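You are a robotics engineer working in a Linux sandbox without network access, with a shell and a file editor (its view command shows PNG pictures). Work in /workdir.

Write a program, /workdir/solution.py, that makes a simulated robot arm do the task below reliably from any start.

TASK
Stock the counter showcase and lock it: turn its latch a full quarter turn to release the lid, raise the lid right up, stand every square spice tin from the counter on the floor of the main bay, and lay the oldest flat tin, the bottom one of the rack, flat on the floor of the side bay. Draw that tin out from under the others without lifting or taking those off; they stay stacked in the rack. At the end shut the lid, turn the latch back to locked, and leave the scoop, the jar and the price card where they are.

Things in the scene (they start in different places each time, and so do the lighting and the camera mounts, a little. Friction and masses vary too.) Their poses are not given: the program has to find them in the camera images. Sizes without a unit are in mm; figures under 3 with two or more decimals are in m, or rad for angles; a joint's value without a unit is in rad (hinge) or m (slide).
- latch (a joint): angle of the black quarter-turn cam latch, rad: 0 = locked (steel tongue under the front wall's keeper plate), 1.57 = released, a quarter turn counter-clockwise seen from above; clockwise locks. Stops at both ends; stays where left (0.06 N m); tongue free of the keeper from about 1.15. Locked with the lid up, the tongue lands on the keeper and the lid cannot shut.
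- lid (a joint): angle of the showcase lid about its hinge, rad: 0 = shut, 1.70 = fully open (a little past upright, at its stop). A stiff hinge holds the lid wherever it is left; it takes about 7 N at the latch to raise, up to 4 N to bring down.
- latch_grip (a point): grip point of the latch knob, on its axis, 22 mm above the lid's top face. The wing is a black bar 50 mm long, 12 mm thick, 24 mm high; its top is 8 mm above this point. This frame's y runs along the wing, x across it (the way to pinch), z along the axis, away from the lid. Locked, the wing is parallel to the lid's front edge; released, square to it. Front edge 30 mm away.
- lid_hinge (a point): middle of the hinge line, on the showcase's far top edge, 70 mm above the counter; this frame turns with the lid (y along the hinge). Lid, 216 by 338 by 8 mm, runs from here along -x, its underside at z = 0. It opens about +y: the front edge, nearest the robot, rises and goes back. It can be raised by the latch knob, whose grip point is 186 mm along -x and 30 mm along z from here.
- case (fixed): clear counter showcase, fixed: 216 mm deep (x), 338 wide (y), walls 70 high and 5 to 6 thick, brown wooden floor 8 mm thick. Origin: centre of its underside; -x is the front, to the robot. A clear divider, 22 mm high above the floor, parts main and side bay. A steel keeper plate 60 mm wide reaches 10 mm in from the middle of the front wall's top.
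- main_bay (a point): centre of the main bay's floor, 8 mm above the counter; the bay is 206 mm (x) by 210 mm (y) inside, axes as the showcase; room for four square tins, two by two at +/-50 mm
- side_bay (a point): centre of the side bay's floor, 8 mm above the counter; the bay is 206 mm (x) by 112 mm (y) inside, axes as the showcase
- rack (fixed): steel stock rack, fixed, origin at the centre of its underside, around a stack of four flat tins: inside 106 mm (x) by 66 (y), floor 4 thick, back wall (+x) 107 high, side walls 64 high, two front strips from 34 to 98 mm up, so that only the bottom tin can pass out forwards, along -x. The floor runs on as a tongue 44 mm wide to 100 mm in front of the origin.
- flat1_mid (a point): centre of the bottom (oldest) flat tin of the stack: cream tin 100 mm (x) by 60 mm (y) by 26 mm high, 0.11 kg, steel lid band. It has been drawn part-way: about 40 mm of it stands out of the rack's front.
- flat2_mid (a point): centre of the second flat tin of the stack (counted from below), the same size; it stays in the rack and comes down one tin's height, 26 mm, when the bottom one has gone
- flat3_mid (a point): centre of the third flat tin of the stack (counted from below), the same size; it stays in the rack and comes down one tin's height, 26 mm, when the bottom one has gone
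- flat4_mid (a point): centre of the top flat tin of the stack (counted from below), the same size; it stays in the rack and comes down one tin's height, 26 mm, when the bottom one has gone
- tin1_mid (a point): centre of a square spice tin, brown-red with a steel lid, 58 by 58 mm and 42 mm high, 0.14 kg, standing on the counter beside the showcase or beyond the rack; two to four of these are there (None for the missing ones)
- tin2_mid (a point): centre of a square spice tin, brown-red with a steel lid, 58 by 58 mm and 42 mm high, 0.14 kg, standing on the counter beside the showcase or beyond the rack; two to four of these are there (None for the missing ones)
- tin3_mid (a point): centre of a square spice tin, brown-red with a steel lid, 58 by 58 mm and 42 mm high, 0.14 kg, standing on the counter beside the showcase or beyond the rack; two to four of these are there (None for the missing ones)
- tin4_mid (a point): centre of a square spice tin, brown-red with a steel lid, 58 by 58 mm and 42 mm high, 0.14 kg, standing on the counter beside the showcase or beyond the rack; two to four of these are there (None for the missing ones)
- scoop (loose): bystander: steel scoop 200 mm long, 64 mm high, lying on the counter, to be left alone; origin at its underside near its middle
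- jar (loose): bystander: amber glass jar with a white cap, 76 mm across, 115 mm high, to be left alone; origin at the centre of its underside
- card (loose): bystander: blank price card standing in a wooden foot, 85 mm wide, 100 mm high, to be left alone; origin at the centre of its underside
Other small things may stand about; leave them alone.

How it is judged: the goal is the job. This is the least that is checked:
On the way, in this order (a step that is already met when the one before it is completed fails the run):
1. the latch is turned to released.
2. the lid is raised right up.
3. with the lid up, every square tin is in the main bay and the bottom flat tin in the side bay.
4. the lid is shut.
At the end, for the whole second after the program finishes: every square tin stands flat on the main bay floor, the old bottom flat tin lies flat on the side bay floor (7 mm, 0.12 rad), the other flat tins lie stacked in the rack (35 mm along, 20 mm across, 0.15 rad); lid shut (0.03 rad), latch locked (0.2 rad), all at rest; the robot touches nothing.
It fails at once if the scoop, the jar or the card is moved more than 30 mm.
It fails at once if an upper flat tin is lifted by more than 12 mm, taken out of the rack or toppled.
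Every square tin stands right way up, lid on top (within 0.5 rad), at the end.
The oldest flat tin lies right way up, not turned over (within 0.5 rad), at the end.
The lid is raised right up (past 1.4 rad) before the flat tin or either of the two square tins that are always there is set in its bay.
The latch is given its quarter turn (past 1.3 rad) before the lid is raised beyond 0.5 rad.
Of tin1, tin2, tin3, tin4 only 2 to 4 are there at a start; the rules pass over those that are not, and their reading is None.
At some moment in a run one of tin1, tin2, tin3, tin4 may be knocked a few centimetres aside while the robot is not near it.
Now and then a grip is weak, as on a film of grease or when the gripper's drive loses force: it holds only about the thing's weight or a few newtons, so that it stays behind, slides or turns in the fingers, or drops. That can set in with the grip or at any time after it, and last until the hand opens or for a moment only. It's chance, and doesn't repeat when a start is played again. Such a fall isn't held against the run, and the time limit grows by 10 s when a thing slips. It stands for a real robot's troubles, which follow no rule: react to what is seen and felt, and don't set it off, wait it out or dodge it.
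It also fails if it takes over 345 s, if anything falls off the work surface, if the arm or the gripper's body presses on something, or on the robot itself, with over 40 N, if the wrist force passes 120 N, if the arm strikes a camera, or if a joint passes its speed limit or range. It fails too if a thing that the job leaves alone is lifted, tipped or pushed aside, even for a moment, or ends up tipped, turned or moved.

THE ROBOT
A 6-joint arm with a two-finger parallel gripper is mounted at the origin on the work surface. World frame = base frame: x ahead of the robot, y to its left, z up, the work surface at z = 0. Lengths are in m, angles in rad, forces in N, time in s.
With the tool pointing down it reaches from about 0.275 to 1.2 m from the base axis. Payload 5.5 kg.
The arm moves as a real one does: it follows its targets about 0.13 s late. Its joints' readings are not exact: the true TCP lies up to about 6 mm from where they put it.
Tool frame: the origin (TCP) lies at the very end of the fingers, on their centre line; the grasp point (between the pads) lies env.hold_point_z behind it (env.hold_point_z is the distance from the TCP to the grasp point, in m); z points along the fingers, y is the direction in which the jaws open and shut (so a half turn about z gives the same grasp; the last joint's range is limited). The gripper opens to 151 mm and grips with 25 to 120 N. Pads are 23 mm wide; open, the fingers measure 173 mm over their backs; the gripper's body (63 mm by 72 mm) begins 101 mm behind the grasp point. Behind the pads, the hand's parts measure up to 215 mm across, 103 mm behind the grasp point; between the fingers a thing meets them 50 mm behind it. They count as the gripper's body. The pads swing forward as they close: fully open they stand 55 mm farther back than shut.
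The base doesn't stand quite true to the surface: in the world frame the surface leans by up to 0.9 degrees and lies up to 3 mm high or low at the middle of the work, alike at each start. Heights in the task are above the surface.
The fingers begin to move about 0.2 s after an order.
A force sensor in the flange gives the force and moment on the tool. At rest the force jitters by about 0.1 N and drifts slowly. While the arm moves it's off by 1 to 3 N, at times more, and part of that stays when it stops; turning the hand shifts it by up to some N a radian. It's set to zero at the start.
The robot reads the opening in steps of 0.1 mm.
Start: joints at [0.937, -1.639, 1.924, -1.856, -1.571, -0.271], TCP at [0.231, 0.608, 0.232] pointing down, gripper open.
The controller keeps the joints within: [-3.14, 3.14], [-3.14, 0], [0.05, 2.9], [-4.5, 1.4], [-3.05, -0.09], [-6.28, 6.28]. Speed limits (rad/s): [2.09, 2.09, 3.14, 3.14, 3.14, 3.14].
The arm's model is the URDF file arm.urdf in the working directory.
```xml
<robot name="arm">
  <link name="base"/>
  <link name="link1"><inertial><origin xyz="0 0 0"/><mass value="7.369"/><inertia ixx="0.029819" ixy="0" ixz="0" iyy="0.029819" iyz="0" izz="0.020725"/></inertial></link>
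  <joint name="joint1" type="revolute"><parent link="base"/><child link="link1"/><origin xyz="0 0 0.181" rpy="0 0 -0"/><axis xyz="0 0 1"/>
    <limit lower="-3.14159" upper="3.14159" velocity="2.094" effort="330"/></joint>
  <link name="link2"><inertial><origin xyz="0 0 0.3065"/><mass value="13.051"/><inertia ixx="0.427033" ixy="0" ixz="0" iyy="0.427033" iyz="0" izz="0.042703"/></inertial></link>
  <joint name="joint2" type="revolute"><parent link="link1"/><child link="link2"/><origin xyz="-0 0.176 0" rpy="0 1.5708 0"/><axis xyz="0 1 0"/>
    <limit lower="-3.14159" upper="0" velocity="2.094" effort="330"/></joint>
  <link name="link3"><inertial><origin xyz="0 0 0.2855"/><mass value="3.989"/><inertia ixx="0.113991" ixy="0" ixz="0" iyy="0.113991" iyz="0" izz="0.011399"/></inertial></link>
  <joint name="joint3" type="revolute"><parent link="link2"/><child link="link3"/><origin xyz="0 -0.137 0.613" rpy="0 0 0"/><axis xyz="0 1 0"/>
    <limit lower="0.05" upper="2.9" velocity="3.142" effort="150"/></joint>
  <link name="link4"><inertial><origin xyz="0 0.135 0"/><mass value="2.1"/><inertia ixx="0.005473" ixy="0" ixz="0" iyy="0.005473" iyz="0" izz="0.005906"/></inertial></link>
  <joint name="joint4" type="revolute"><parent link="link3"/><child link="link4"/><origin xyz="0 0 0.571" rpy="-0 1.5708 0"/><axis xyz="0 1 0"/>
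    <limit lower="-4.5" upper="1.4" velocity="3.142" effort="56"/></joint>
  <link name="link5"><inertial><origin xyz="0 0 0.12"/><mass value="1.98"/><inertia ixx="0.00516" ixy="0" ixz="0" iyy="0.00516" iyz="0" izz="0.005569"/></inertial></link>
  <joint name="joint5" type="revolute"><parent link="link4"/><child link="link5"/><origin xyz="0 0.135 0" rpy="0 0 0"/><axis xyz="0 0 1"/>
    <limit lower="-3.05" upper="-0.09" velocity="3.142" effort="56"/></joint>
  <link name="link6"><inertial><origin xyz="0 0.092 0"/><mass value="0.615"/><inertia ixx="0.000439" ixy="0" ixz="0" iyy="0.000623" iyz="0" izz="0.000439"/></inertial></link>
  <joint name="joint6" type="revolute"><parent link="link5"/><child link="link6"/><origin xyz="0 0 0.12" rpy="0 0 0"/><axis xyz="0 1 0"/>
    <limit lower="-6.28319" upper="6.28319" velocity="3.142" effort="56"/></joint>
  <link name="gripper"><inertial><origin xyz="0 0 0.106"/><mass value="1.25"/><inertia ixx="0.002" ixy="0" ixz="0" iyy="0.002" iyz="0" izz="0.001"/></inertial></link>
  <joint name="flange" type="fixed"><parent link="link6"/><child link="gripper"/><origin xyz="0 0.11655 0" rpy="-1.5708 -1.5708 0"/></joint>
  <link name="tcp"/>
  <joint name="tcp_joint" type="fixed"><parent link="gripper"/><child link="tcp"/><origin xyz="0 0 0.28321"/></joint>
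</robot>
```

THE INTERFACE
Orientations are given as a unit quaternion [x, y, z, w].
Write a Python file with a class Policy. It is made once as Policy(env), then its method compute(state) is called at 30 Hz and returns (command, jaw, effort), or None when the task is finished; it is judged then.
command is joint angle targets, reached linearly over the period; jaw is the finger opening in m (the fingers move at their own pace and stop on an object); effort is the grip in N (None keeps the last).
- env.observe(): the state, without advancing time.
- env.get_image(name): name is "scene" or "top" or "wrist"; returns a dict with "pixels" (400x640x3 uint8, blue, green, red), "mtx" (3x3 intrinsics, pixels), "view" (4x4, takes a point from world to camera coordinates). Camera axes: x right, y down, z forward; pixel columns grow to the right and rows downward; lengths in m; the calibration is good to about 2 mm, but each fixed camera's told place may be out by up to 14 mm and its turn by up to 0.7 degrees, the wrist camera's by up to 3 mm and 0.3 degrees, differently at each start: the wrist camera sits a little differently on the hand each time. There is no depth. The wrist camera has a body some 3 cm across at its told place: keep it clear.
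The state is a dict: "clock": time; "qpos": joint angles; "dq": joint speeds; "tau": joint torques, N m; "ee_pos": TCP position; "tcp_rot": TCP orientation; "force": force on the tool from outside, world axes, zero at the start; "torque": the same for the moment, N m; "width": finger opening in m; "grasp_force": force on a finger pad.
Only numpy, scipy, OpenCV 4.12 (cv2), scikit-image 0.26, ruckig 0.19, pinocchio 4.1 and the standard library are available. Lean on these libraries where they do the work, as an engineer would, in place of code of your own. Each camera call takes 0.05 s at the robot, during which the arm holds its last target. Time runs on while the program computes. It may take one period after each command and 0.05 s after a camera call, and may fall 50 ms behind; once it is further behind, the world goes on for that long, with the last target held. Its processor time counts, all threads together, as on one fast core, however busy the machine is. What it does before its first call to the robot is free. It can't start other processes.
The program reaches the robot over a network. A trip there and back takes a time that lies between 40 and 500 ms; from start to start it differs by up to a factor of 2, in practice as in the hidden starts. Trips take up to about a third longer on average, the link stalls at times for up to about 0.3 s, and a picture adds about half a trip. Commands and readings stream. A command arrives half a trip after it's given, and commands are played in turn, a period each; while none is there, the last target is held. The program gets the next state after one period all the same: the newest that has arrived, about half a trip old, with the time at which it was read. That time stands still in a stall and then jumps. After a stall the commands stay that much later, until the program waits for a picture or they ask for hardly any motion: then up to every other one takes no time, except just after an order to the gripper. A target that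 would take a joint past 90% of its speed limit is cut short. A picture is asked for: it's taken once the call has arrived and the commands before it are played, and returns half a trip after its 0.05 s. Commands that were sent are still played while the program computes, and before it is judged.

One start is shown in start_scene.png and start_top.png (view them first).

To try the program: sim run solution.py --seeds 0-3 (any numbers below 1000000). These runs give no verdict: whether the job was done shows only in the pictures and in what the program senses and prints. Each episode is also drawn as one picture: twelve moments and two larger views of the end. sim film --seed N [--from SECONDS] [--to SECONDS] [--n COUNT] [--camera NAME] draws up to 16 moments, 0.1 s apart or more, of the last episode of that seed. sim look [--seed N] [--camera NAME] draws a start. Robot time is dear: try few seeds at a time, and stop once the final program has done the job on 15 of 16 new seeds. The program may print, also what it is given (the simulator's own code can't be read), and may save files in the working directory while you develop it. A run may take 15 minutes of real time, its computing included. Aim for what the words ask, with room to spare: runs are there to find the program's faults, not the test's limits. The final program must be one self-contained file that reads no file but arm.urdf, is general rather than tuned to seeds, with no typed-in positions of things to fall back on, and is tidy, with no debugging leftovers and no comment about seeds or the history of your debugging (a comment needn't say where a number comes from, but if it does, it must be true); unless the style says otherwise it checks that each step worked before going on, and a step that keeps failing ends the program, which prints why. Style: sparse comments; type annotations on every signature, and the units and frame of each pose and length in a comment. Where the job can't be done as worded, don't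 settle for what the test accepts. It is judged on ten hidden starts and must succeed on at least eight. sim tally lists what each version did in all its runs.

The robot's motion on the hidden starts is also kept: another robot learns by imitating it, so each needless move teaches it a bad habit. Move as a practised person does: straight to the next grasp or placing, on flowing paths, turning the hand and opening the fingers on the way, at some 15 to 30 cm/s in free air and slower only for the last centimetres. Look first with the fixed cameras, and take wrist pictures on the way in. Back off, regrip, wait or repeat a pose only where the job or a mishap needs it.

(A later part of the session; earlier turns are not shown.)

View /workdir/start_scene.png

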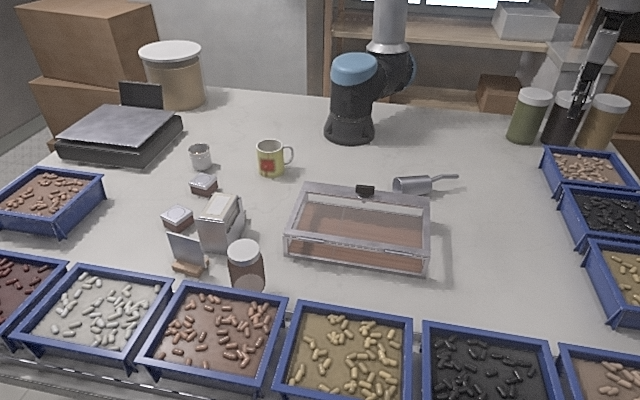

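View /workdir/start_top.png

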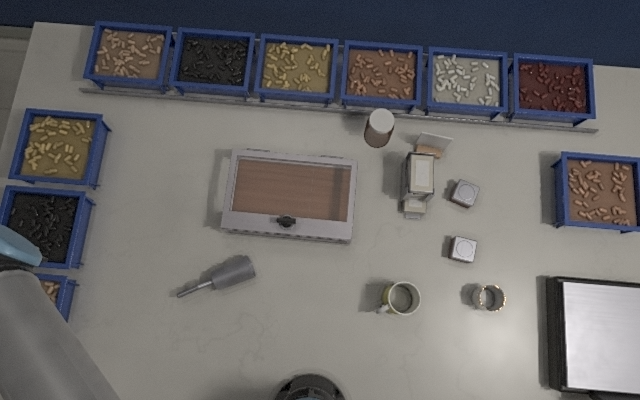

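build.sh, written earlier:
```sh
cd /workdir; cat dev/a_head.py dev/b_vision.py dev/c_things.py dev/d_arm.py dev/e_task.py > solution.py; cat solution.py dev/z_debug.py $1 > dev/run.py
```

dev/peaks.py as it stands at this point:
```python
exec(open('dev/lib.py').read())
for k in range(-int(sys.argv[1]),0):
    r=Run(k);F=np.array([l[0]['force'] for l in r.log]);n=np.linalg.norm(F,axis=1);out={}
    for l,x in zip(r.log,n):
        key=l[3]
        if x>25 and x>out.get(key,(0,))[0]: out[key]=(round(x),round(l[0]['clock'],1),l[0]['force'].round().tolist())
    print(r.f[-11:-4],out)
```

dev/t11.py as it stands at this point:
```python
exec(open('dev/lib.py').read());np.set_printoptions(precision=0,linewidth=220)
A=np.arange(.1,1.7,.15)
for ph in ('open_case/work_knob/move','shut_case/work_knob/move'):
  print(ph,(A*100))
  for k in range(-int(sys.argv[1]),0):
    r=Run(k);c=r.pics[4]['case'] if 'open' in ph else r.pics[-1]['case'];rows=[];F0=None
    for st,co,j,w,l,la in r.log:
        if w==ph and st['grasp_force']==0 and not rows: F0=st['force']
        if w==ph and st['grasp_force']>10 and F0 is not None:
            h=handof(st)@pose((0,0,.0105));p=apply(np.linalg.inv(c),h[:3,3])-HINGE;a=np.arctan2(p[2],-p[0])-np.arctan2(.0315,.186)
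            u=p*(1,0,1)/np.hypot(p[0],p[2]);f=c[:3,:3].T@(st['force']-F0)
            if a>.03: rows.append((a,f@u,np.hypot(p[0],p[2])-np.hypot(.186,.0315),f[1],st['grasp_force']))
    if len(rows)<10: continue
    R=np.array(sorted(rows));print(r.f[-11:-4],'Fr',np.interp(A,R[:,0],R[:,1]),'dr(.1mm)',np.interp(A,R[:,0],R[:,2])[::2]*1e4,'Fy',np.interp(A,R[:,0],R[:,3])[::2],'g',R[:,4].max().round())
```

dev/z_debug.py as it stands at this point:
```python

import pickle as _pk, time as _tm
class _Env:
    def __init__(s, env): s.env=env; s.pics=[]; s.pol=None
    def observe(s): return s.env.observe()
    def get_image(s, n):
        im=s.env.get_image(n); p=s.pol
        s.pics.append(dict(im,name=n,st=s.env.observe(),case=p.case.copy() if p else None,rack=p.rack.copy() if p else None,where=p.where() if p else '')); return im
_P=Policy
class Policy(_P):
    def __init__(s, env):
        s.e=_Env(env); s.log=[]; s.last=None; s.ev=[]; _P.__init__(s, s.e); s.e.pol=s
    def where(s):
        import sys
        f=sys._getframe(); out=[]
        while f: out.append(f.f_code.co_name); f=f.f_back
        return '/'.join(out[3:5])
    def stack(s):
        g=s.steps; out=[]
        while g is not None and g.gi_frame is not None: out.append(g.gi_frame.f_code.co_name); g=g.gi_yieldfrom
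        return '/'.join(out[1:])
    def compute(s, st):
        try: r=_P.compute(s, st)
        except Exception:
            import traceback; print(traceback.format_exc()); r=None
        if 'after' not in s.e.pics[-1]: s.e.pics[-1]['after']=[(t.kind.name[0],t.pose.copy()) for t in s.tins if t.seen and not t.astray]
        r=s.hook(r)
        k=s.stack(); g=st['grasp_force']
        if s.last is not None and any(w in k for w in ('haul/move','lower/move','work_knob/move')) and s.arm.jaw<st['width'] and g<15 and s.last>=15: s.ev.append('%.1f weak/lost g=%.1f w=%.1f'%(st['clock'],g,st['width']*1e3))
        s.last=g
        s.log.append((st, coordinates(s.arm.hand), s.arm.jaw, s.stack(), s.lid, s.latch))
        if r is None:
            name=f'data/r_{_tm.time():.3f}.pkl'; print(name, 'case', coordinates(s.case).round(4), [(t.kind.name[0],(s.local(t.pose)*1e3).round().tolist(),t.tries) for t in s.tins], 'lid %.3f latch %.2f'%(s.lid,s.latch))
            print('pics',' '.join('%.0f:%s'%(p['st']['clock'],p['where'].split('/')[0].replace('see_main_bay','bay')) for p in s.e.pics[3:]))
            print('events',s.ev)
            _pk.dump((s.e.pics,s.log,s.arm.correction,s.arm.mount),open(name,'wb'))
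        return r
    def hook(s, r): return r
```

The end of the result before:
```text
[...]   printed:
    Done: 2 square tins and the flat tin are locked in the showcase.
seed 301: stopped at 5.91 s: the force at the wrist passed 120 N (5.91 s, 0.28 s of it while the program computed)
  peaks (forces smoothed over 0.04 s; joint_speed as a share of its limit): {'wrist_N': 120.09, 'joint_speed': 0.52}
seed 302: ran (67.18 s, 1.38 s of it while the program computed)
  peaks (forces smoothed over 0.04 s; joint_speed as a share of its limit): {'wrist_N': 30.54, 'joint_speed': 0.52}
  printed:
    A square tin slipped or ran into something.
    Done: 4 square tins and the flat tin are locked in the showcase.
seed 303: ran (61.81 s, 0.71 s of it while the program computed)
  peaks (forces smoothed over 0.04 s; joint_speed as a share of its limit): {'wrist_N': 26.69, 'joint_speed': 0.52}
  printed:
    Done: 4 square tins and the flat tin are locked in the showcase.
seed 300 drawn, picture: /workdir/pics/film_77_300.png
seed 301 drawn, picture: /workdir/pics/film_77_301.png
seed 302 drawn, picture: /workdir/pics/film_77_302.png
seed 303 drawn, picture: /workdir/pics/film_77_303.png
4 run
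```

```bash
cd /workdir; cat > dev/h_early.py <<'E'

def _hook(s,r):
    st=s.arm.state
    if 4<st['clock']: print('%.2f'%st['clock'],(coordinates(s.arm.hand)[:4]*1e3).round(1),(s.arm.give*1e3).round(2),st['force'].round(),st['torque'].round(1),st['width'],round(st['grasp_force']))
    return None if st['clock']>4.9 and (np.linalg.norm(st['force'])>75 or st['clock']>6.5) else r
Policy.hook=_hook
E
sh dev/build.sh dev/h_early.py; sim film --seed 301 --from 4.2 --to 5.9 --n 6 --camera wrist; cp $(ls -t pics/* | head -1) a.png; sim run dev/run.py --seeds 301
```

View /workdir/a.png

```text
picture: /workdir/pics/part_0_301.png
seed 301: ran (7.12 s, 0.33 s of it while the program computed)
  peaks (forces smoothed over 0.04 s; joint_speed as a share of its limit): {'wrist_N': 115.01, 'joint_speed': 0.51}
  printed:
    4.01 [  452.    101.1   153.7 -1227.9] [0. 0. 0.] [ 0. -1.  2.] [-0.  0.  0.] 0.041748 0
    4.04 [  452.5   102.    147.  -1199.1] [0. 0. 0.] [-1. -2.  2.] [-0.  0.  0.] 0.036897 0
    4.08 [  452.9   102.7   140.5 -1174.5] [0. 0. 0.] [ 0. -2.  1.] [-0.  0.  0.] 0.036162 0
    4.11 [  453.3   103.3   134.2 -1155.2] [0. 0. 0.] [ 2. -1.  1.] [-0.  0.  0.] 0.036015 0
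    4.13 [  453.5   103.7   128.3 -1141.3] [0. 0. 0.] [ 1. -1.  2.] [-0.  0.  0.] 0.036015 0
    4.17 [  453.7   104.    122.7 -1132.3] [0. 0. 0.] [2. 1. 1.] [-0.  0.  0.] 0.036015 0
    4.21 [  453.8   104.2   117.7 -1127.1] [0. 0. 0.] [ 2. -1. -0.] [-0. -0.  0.] 0.036015 0
    4.24 [  453.9   104.3   113.1 -1124.5] [0. 0. 0.] [ 1. -1.  1.] [-0. -0.  0.] 0.036015 0
    4.28 [  454.    104.4   108.8 -1123.5] [0. 0. 0.] [ 2. -0. -1.] [-0. -0.  0.] 0.036015 0
    4.31 [  454.    104.4   104.8 -1123.2] [0. 0. 0.] [ 2. -2. -1.] [ 0. -0.  0.] 0.036015 0
    4.33 [  454.    104.4   101.1 -1123.2] [0. 0. 0.] [ 1. -1. -1.] [0. 0. 0.] 0.036015 0
    4.38 [  454.    104.4    97.9 -1123.2] [0. 0. 0.] [ 1. -1. -0.] [0.  0.  0.1] 0.036015 0
    4.41 [  454.1   104.4    95.3 -1123.2] [0. 0. 0.] [ 1. -1.  1.] [-0.   0.   0.1] 0.036015 0
    4.44 [  454.1   104.5    93.6 -1123.2] [0. 0. 0.] [ 0. -1. -1.] [ 0. -0.  0.] 0.036015 0
    4.47 [  454.1   104.5    92.6 -1123.2] [0. 0. 0.] [ 2. -2.  0.] [-0.   0.   0.1] 0.036015 0
    4.51 [  454.1   104.5    92.1 -1123.2] [0. 0. 0.] [ 1. -1.  0.] [-0.  0.  0.] 0.036015 0
    4.54 [  454.1   104.5    91.9 -1123.2] [0. 0. 0.] [ 3. -2. -0.] [-0.   0.   0.1] 0.036015 0
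    4.58 [  454.1   104.5    91.9 -1123.2] [0. 0. 0.] [ 3. -1. -0.] [-0.  0.  0.] 0.036015 0
    4.61 [  454.1   104.5    91.9 -1123.2] [0. 0. 0.] [ 2. -2. -1.] [-0.   0.   0.1] 0.036015 0
    4.64 [  454.1   104.5    91.9 -1123.2] [0. 0. 0.] [ 2. -2. -0.] [-0.   0.   0.1] 0.036015 0
    4.67 [  454.1   104.5    91.9 -1123.2] [0. 0. 0.] [ 2. -1. -1.] [-0.  0.  0.] 0.036015 0
    4.71 [  454.1   104.5    91.9 -1123.2] [0. 0. 0.] [ 1. -1. -1.] [-0.  0.  0.] 0.036015 0
    4.74 [  454.1   104.5    91.9 -1123.2] [0. 0. 0.] [ 2. -1. -1.] [-0.   0.   0.1] 0.036015 0
    4.78 [  454.1   104.5    91.9 -1123.2] [0. 0. 0.] [ 2. -2.  0.] [-0.   0.   0.1] 0.036015 0
    4.81 [  454.1   104.5    91.9 -1123.2] [0. 0. 0.] [ 1. -2.  1.] [-0.   0.   0.1] 0.036015 0
    4.84 [  454.1   104.5    91.9 -1123.2] [0. 0. 0.] [ 1. -1. -0.] [-0.  0.  0.] 0.036015 0
    4.88 [  454.1   104.5    91.9 -1123.2] [0. 0. 0.] [ 1. -1.  0.] [-0.  0.  0.] 0.036015 0
    4.90 [  454.1   104.5    91.9 -1123.2] [0. 0. 0.] [ 2. -1.  1.] [-0.  0.  0.] 0.036015 0
    4.94 [  454.1   104.5    91.9 -1123.2] [0. 0. 0.] [ 1. -1.  0.] [-0.  0.  0.] 0.034545 0
    4.97 [  454.1   104.5    91.9 -1123.2] [0. 0. 0.] [ 2. -1.  0.] [-0.  0.  0.] 0.029693999999999998 0
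    5.01 [  454.1   104.5    91.9 -1123.2] [0. 0. 0.] [ 1. -1.  0.] [-0.  0.  0.] 0.024402 0
    5.03 [  454.1   104.5    91.9 -1123.2] [0. 0. 0.] [-7. -4.  7.] [-1.5  3.2 -0.1] 0.020433 4
    5.08 [  454.1   104.5    91.9 -1122.4] [-0.04 -0.01  0.05] [-24.  -6.  32.] [-2.5 10.1 -0.3] 0.016464 22
    5.10 [  454.1   104.5    91.9 -1120.1] [-0.07 -0.01  0.09] [-22.  -6.  28.] [-2.2  9.3 -0.3] 0.016316999999999998 22
    5.14 [  454.1   104.5    91.9 -1114.7] [-0.1  -0.02  0.12] [-21.  -7.  25.] [-2.4  9.  -0.3] 0.016316999999999998 22
    5.17 [  454.1   104.5    91.9 -1105.3] [-0.13 -0.03  0.16] [-21.  -7.  25.] [-2.4  8.9 -0.3] 0.016316999999999998 22
    5.21 [  454.1   104.5    91.9 -1090.6] [-0.16 -0.04  0.19] [-21.  -7.  25.] [-2.4  8.9 -0.3] 0.016316999999999998 22
    5.24 [  454.1   104.5    91.9 -1070.3] [-0.19 -0.05  0.23] [-21.  -7.  25.] [-2.4  8.9 -0.3] 0.016316999999999998 22
    5.27 [  454.1   104.5    91.9 -1043.8] [-0.22 -0.06  0.26] [-20.  -7.  25.] [-2.4  8.8 -0.3] 0.01617 22
    5.31 [  454.1   104.5    91.9 -1011.5] [-0.25 -0.06  0.3 ] [-20.  -7.  24.] [-2.4  8.7 -0.3] 0.01617 22
    5.34 [ 454.1  104.5   91.9 -973.2] [-0.28 -0.07  0.33] [-21.  -7.  24.] [-2.4  8.7 -0.3] 0.01617 22
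    5.38 [ 454.1  104.5   91.9 -929.4] [-0.31 -0.08  0.36] [-20.  -7.  24.] [-2.5  8.7 -0.3] 0.01617 22
    5.41 [ 454.1  104.5   91.9 -881. ] [-0.34 -0.09  0.4 ] [-21.  -7.  24.] [-2.6  8.9 -0.3] 0.01617 23
    5.44 [ 454.1  104.5   91.9 -829.4] [-0.37 -0.1   0.43] [-22.  -7.  25.] [-2.7  9.4 -0.4] 0.01617 23
    5.47 [ 454.1  104.5   91.9 -775.5] [-0.41 -0.11  0.47] [-24.  -8.  26.] [-2.9 10.1 -0.4] 0.01617 24
    5.51 [ 454.1  104.5   91.9 -720.7] [-0.45 -0.12  0.51] [-26.  -9.  27.] [-3.1 11.1 -0.4] 0.01617 25
    5.54 [ 454.1  104.5   91.9 -665.8] [-0.5  -0.13  0.56] [-30.  -9.  31.] [-3.4 12.4 -0.5] 0.01617 26
    5.58 [ 454.1  104.5   91.9 -610.9] [-0.55 -0.14  0.61] [-34.  -9.  34.] [-3.7 14.  -0.5] 0.01617 28
    5.61 [ 454.1  104.5   91.9 -556. ] [-0.62 -0.16  0.67] [-39. -10.  39.] [-4.1 15.9 -0.6] 0.01617 29
    5.64 [ 454.1  104.5   91.9 -501.1] [-0.69 -0.18  0.75] [-43. -12.  44.] [-4.6 18.  -0.6] 0.01617 31
    5.67 [ 454.1  104.5   91.9 -446.2] [-0.78 -0.19  0.83] [-48. -12.  49.] [-5.3 20.2 -0.7] 0.01617 33
    5.71 [ 454.1  104.5   91.9 -391.3] [-0.88 -0.22  0.93] [-55. -16.  54.] [-6.1 22.6 -0.8] 0.01617 36
    data/r_1799223977.330.pkl case [ 0.5325  0.1118  0.0015  0.0876 -0.0085  0.0054] [('s', [-59.0, 303.0, 18.0], 0), ('s', [64.0, 291.0, 17.0], 0), ('f', [19.0, -313.0, 17.0], 0)] lid 0.000 latch 0.36
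    pics 4:open_case
    events []
seed 301 drawn, picture: /workdir/pics/film_78_301.png
1 run
```

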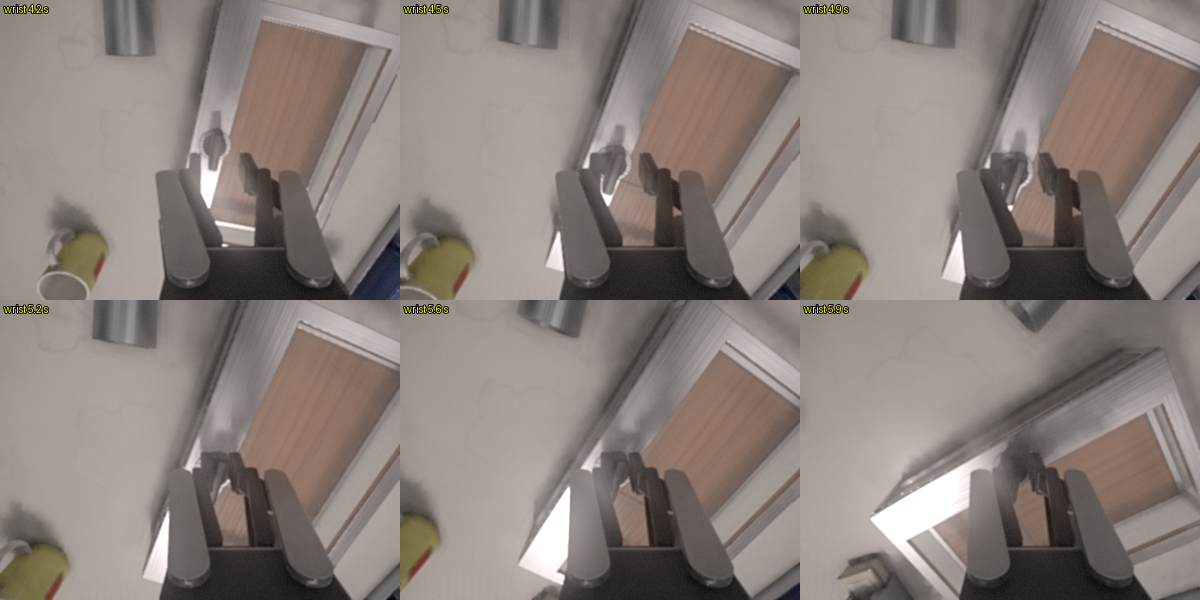

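```bash
cd /workdir; cat > dev/t14.py <<'E'
exec(open('dev/lib.py').read())
r=Run('977.330');v=r.view(3);p=r.pics[3];c,s=fit_shut_case(v,p['case']);print(s,coordinates(c),coordinates(p['case']))
k=lid_pose(c,0)
o=draw(p,v,np.vstack([moved(k,LID_EDGES),wing_edges(k,0),moved(c,FLOOR_EDGES)]),2)
u=v.project((k@pose(KNOB))[:3,3]);z=cv2.resize(cv2.getRectSubPix(p['pixels'],(160,200),tuple(map(float,u))),None,fx=4,fy=4,interpolation=cv2.INTER_CUBIC)
cv2.imwrite('m.png',np.hstack([o,z]))
for a in np.arange(0,.6,.06): print(round(a,2),round(v.support(wing_edges(k,a)),2))
E
python3 dev/t14.py
```

View /workdir/m.png

```text
0.6060944724323666 [ 0.5325  0.1118  0.0015  0.0876 -0.0085  0.0054] [ 0.5274  0.0792  0.      0.0954 -0.      0.    ]
0.0 0.42
0.06 0.42
0.12 0.42
0.18 0.41
0.24 0.42
0.3 0.43
0.36 0.47
0.42 0.48
0.48 0.48
0.54 0.45
```

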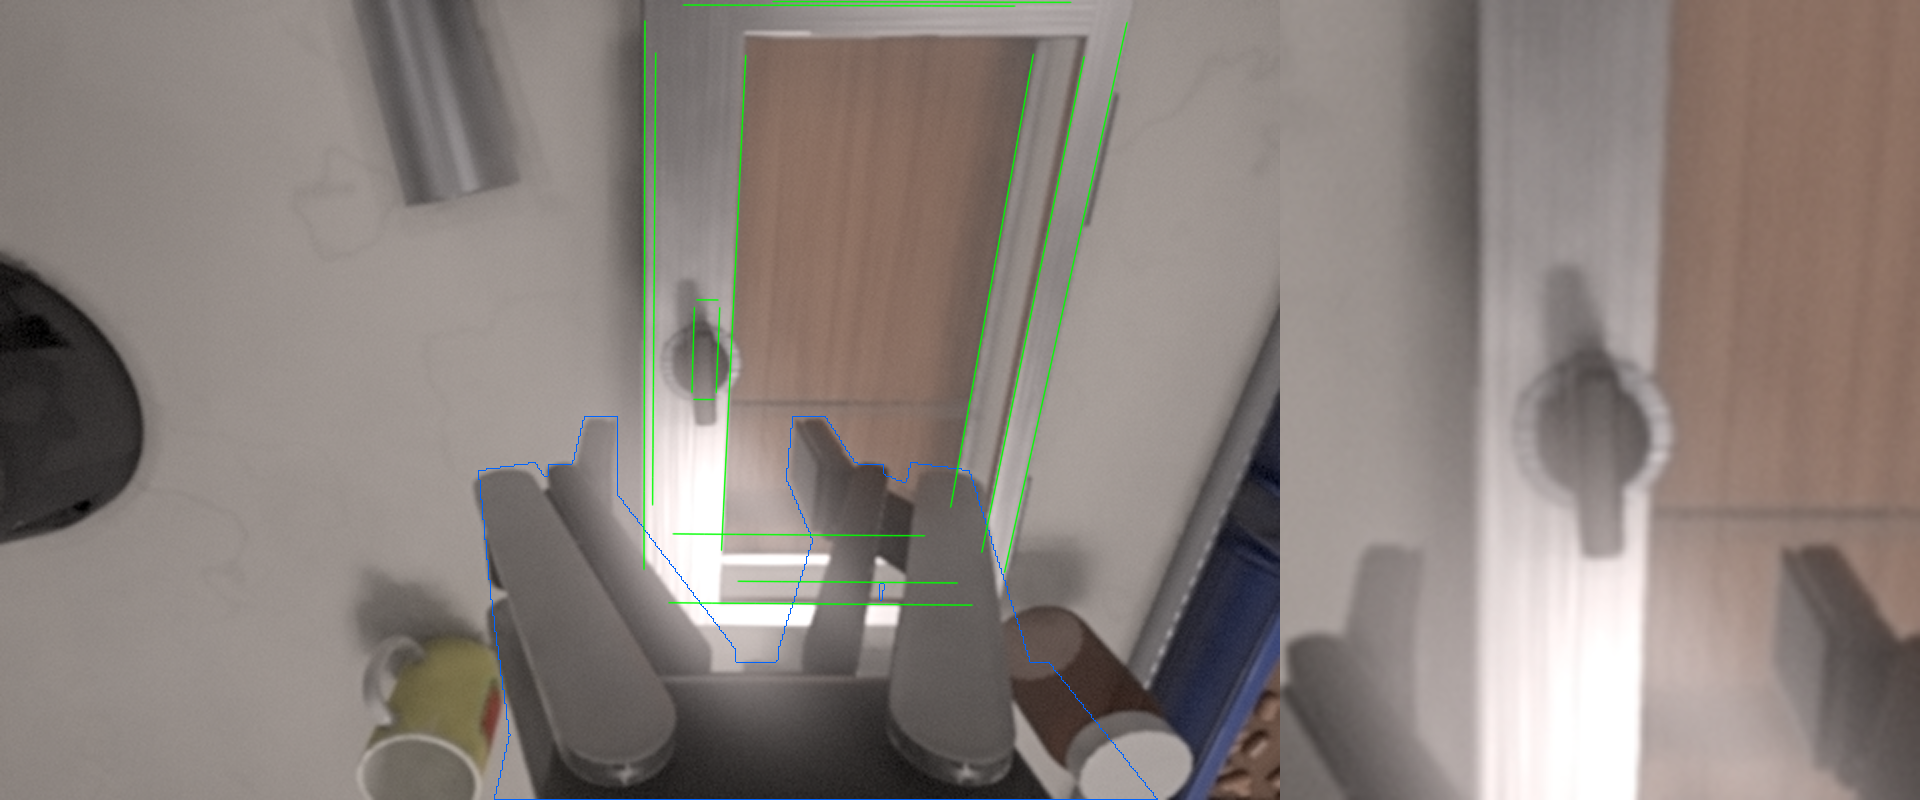

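```bash
cd /workdir; cat > dev/h_look.py <<'E'

def _job(s):
    top, scene = s.arm.fixed_view("top"), s.arm.fixed_view("scene")
    s.case=find_case(top); s.arm.jaw=.06
    yield from s.arm.move(Via(s.on_knob(0,0)@pose((-.022,0,.115))))
    v,_=s.arm.look(); s.case,_=fit_shut_case(v,s.case); s.arm.jaw=.036
    yield from s.arm.move(Via(s.on_knob(0,0)@pose((0,0,.07))))
    s.arm.look()
Policy.job=_job
E
mkdir -p data/full; mv data/r_* data/full/; sh dev/build.sh dev/h_look.py; sim run dev/run.py --seeds 301,400-422 | grep -c ran; mkdir -p data/look; mv data/r_* data/look/; cp data/full/r_* data/; python3 -c "
exec(open('dev/lib.py').read())
for k in range(len(glob.glob('data/r_*'))):
    r=Run(k);W=[st['width'] for st,co,j,w,l,la in r.log if 'work_knob/move' in w and j==0 and st['grasp_force']>12]
    print(r.f[-11:-4],'%.1f'%(1e3*max(W or [0])),end='; ')
"
```

```bash
cd /workdir; cat > dev/t15.py <<'E'
exec(open('dev/lib.py').read());np.set_printoptions(precision=1)
O=[]
def load(f):
    r=Run.__new__(Run);r.f=f;r.pics,r.log,r.fix,r.mount=pickle.load(open(f,'rb'));return r
for f in sorted(glob.glob('data/look/r_*'))+sorted(glob.glob('data/full/r_*')):
    r=load(f);v=r.view(3);p=r.pics[3];t0=time.process_time();c,s=fit_shut_case(v,p['case']);dt=time.process_time()-t0
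    k=lid_pose(c,0);j=4 if 'look' in f else len(r.pics)-1;v2=r.view(j);l2=read_lid(v2,c)
    print(f[-11:-4],'%.2f'%s,'wing %.2f'%v.support(wing_edges(k,0)),(coordinates(c)-coordinates(p['case']))[:4]*1e3,'latch %.2f'%read_latch(v,k),'| lid %.3f latch %.2f'%(l2,read_latch(v2,lid_pose(c,l2))),'t %.2f'%dt)
    if 'look' in f:
        o=draw(p,v,np.vstack([moved(k,LID_EDGES)[::2],wing_edges(k,0)[::2]]),1,out=p['pixels'].copy())[:330,280:600];cv2.putText(o,f[-11:-4],(2,12),0,.4,(0,255,255));O.append(o)
sheet(O,6)
E
python3 dev/t15.py
```

View /workdir/m.png

```text
24
063.240 0.0; 150.198 0.0; 611.037 11.3; 645.048 10.6; 647.040 10.3; 675.879 10.7; 936.692 10.7; 001.796 12.6; 215.509 10.7; 230.434 10.7; 269.674 11.3; 300.312 11.2; 319.269 10.7; 329.428 11.3; 358.659 10.7; 394.273 10.7; 759.539 11.3; 780.370 11.3; 987.413 10.9; 079.778 10.7; 086.415 10.7; 278.093 12.8; 565.531 12.8; 783.491 12.6; 805.922 14.1; 977.330 16.5;
```

```text
035.020 0.61 wing 0.41 [ 5.1 32.8  1.7 -8.4] latch 0.33 | lid 0.008 latch 0.07 t 0.03
036.176 0.76 wing 0.67 [-5.2  2.9  2.7  4. ] latch 0.00 | lid 0.000 latch 0.00 t 0.03
036.207 0.69 wing 0.49 [14.7 -4.5  5.9 10.8] latch 0.03 | lid 0.043 latch 0.00 t 0.03
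037.659 0.70 wing 0.74 [7.4 2.4 3.  2.9] latch 0.03 | lid 0.000 latch 0.03 t 0.03
047.059 0.75 wing 0.58 [ 0.6 11.6  3.7 17.7] latch 0.00 | lid 0.000 latch 0.00 t 0.03
049.771 0.69 wing 0.66 [11.4 -1.4  3.3 12.1] latch 0.00 | lid 0.002 latch 0.00 t 0.03
050.187 0.63 wing 0.51 [ 8.5 19.8  3.9 -1.7] latch 0.00 | lid 0.000 latch 0.00 t 0.03
050.513 0.77 wing 0.64 [9.  7.4 4.  0. ] latch 0.00 | lid 0.005 latch 0.00 t 0.03
058.309 0.75 wing 0.57 [3.8 8.7 4.2 9.1] latch 0.00 | lid 0.007 latch 0.00 t 0.03
060.653 0.75 wing 0.59 [ 3.1 18.3  3.4  0.9] latch 0.00 | lid 0.007 latch 0.00 t 0.03
061.907 0.67 wing 0.61 [  3.4 -16.8   2.3  10.5] latch 0.00 | lid 0.000 latch 0.00 t 0.03
062.835 0.12 wing 0.00 [-49.8 -58.6   0.6 -67.2] latch 0.00 | lid 0.675 latch 1.57 t 0.03
072.019 0.67 wing 0.58 [12.8 -9.6  2.9 12.1] latch 0.00 | lid 0.000 latch 0.03 t 0.03
073.297 0.69 wing 0.71 [12.1 -4.9  1.9 -4.8] latch 0.00 | lid 0.003 latch 0.00 t 0.03
075.532 0.73 wing 0.65 [-1.6  7.7  3.   0.6] latch 0.03 | lid 0.000 latch 0.00 t 0.03
075.945 0.71 wing 0.59 [-11.8   1.5   2.2   9.9] latch 0.00 | lid 0.000 latch 0.00 t 0.03
085.202 0.67 wing 0.54 [-2.9  9.1  3.3  0. ] latch 0.03 | lid 0.011 latch 0.00 t 0.03
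085.951 0.74 wing 0.64 [ 6.5 14.   3.4 16.3] latch 0.03 | lid 0.004 latch 0.03 t 0.03
088.413 0.76 wing 0.53 [-1.8 -2.5  3.7 11.9] latch 0.00 | lid 0.001 latch 0.00 t 0.03
089.133 0.68 wing 0.69 [ 4.5 -8.   1.9 -2.8] latch 0.00 | lid 0.000 latch 0.00 t 0.03
098.650 0.73 wing 0.56 [ 1.8 12.9  3.4 13.2] latch 0.03 | lid 0.007 latch 0.07 t 0.03
099.345 0.73 wing 0.66 [-4.4  3.   2.7 -2.4] latch 0.07 | lid 0.006 latch 0.03 t 0.03
101.243 0.73 wing 0.65 [20.5 -1.1  3.  -0.9] latch 0.00 | lid 0.009 latch 0.03 t 0.03
102.283 0.66 wing 0.68 [ 6.8 -6.8  5.9 -0.5] latch 0.00 | lid 0.004 latch 0.00 t 0.03
063.240 0.53 wing 0.42 [-4.5 19.4  0.9 14.2] latch 0.36 | lid 0.202 latch 0.00 t 0.03
150.198 0.69 wing 0.70 [-6.4  2.9  2.6 12.5] latch 0.00 | lid 0.002 latch 0.00 t 0.03
611.037 0.72 wing 0.52 [ 1.3 12.4  3.4  2.5] latch 0.10 | lid 0.000 latch 0.03 t 0.03
645.048 0.68 wing 0.53 [ 13.  -14.1   5.5   0.5] latch 0.00 | lid 0.026 latch 0.00 t 0.03
647.040 0.61 wing 0.63 [11.8  0.3  4.8 21.8] latch 0.00 | lid 0.000 latch 0.00 t 0.03
675.879 0.70 wing 0.48 [-8.9  0.5  2.1  6.2] latch 0.00 | lid 0.011 latch 0.00 t 0.03
936.692 0.61 wing 0.63 [12.   0.3  4.3 22.1] latch 0.00 | lid 0.000 latch 0.00 t 0.03
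001.796 0.68 wing 0.65 [ 4.8  6.   2.5 11.5] latch 0.00 | lid 0.000 latch 0.00 t 0.03
215.509 0.64 wing 0.63 [ 6.1  6.1  5.  -0.4] latch 0.00 | lid 0.000 latch 0.03 t 0.03
230.434 0.73 wing 0.53 [17.1  3.9  3.7 -1.9] latch 0.00 | lid 0.000 latch 0.00 t 0.03
269.674 0.73 wing 0.63 [1.3 9.9 3.9 8.4] latch 0.00 | lid 0.000 latch 0.00 t 0.03
300.312 0.65 wing 0.53 [-11.5  -0.7   4.7  11. ] latch 0.03 | lid 0.000 latch 0.00 t 0.03
319.269 0.70 wing 0.57 [19.6  5.1  5.  13.2] latch 0.00 | lid 0.035 latch 0.00 t 0.03
329.428 0.68 wing 0.69 [ 5.3  2.7  1.3 18. ] latch 0.03 | lid 0.000 latch 0.00 t 0.03
358.659 0.71 wing 0.71 [ 2.3 -4.   2.7  7.4] latch 0.07 | lid 0.004 latch 0.00 t 0.03
394.273 0.69 wing 0.54 [-8.8 -5.3  2.2  6.3] latch 0.03 | lid 0.000 latch 0.00 t 0.03
759.539 0.68 wing 0.69 [5.8 2.2 1.2 6.7] latch 0.03 | lid 0.000 latch 0.00 t 0.03
780.370 0.73 wing 0.50 [ 0.6 12.2  3.4 -2.3] latch 0.10 | lid 0.000 latch 0.00 t 0.03
987.413 0.65 wing 0.48 [ 6.3 13.6  2.7 -4.1] latch 0.00 | lid 0.000 latch 0.00 t 0.03
079.778 0.76 wing 0.65 [ 7.5  8.3  2.7 24.3] latch 0.10 | lid 0.002 latch 0.00 t 0.03
086.415 0.76 wing 0.49 [-8.9 -8.   2.6 13.7] latch 0.10 | lid 0.002 latch 0.03 t 0.03
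278.093 0.76 wing 0.49 [-8.9 -8.   2.6 13.7] latch 0.10 | lid 0.000 latch 0.03 t 0.03
565.531 0.67 wing 0.66 [0.2 6.3 2.  1.3] latch 0.03 | lid 0.000 latch 0.00 t 0.03
783.491 0.66 wing 0.55 [12.  11.5  2.   2.3] latch 0.03 | lid 0.005 latch 0.00 t 0.03
805.922 0.67 wing 0.67 [0.2 6.2 1.9 1.3] latch 0.03 | lid 0.000 latch 0.00 t 0.03
977.330 0.61 wing 0.42 [ 5.1 32.7  1.5 -7.8] latch 0.36 | lid 0.002 latch 0.36 t 0.03
```

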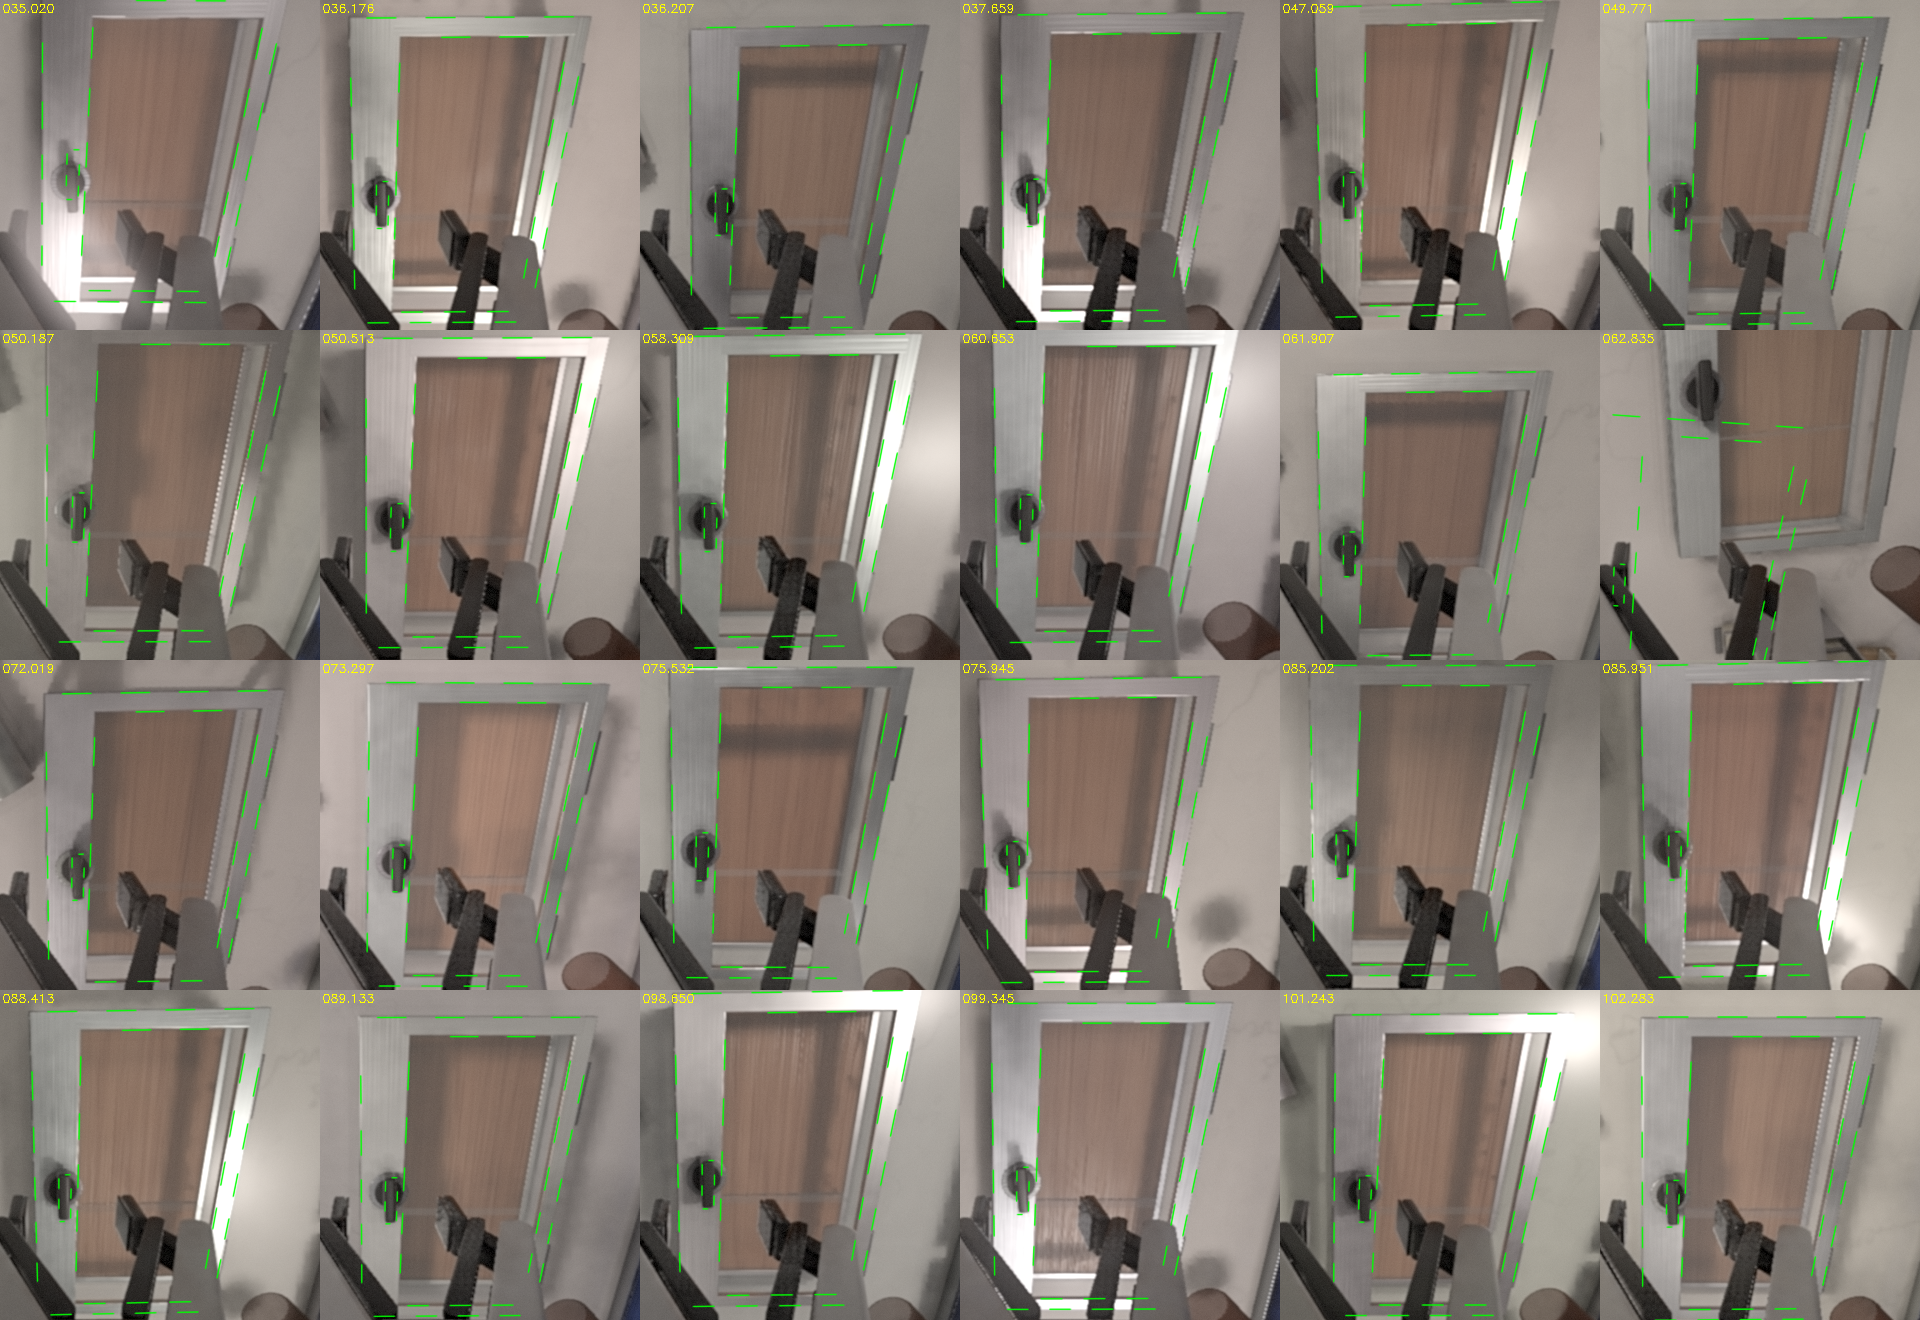

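```bash
cd /workdir; cat > dev/t16.py <<'E'
exec(open('dev/lib.py').read());np.set_printoptions(precision=1)
def load(f):
    r=Run.__new__(Run);r.f=f;r.pics,r.log,r.fix,r.mount=pickle.load(open(f,'rb'));return r
r=load(glob.glob('data/look/*062.835*')[0]);v=r.view(1);c=find_case(v)
o=draw(r.pics[1],v,moved(lid_pose(c,0),LID_EDGES),2)
col,_=v.plan(pose((.55,0,.078)),(.25,.55),.003);m=np.clip(col[...,1]*1000,0,255).astype(np.uint8)[::-1,::-1]
m=cv2.resize(np.dstack([m,m,np.where(m>110,255,m).astype(np.uint8)]),(1280,582))
cv2.imwrite('m.png',np.vstack([o,m]))
for f in sorted(glob.glob('data/look/r_*')):
    r=load(f);v=r.view(1);c=r.pics[3]['case'];print(f[-11:-4],v.tint(apply(c,patch(.05,.1)+(.01,0,.008)))*100,'%.2f'%v.support(moved(lid_pose(c,0),LID_EDGES)))
E
python3 dev/t16.py
```

View /workdir/m.png

```text
035.020 [37.9 17.4 10.4] 0.73
036.176 [37.1 14.1 10.4] 0.78
036.207 [42.2 14.6  8.8] 0.68
037.659 [39.1 13.3  7.7] 0.71
047.059 [39.7 14.4  8.7] 0.72
049.771 [34.1 14.1  5.8] 0.71
050.187 [41.3 16.4  7.2] 0.68
050.513 [39.4 16.1  8.5] 0.78
058.309 [36.6 13.3  8. ] 0.74
060.653 [39.5 10.6  7. ] 0.77
061.907 [38.3 15.6  7.6] 0.77
062.835 [40.1  0.6  0.7] 0.30
072.019 [35.  15.4 10.3] 0.71
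073.297 [42.7 14.9 10.9] 0.71
075.532 [40.  19.4  9.3] 0.76
075.945 [35.6 16.3  9.2] 0.72
085.202 [40.6 15.4  9.4] 0.72
085.951 [36.  18.9  4.9] 0.75
088.413 [39.1 15.8  9.6] 0.77
089.133 [42.9 14.2 10.2] 0.67
098.650 [38.6 16.7  8.7] 0.75
099.345 [40.1 12.2  5.7] 0.74
101.243 [38.1 18.1  7. ] 0.76
102.283 [36.6 12.7  4.4] 0.70
```

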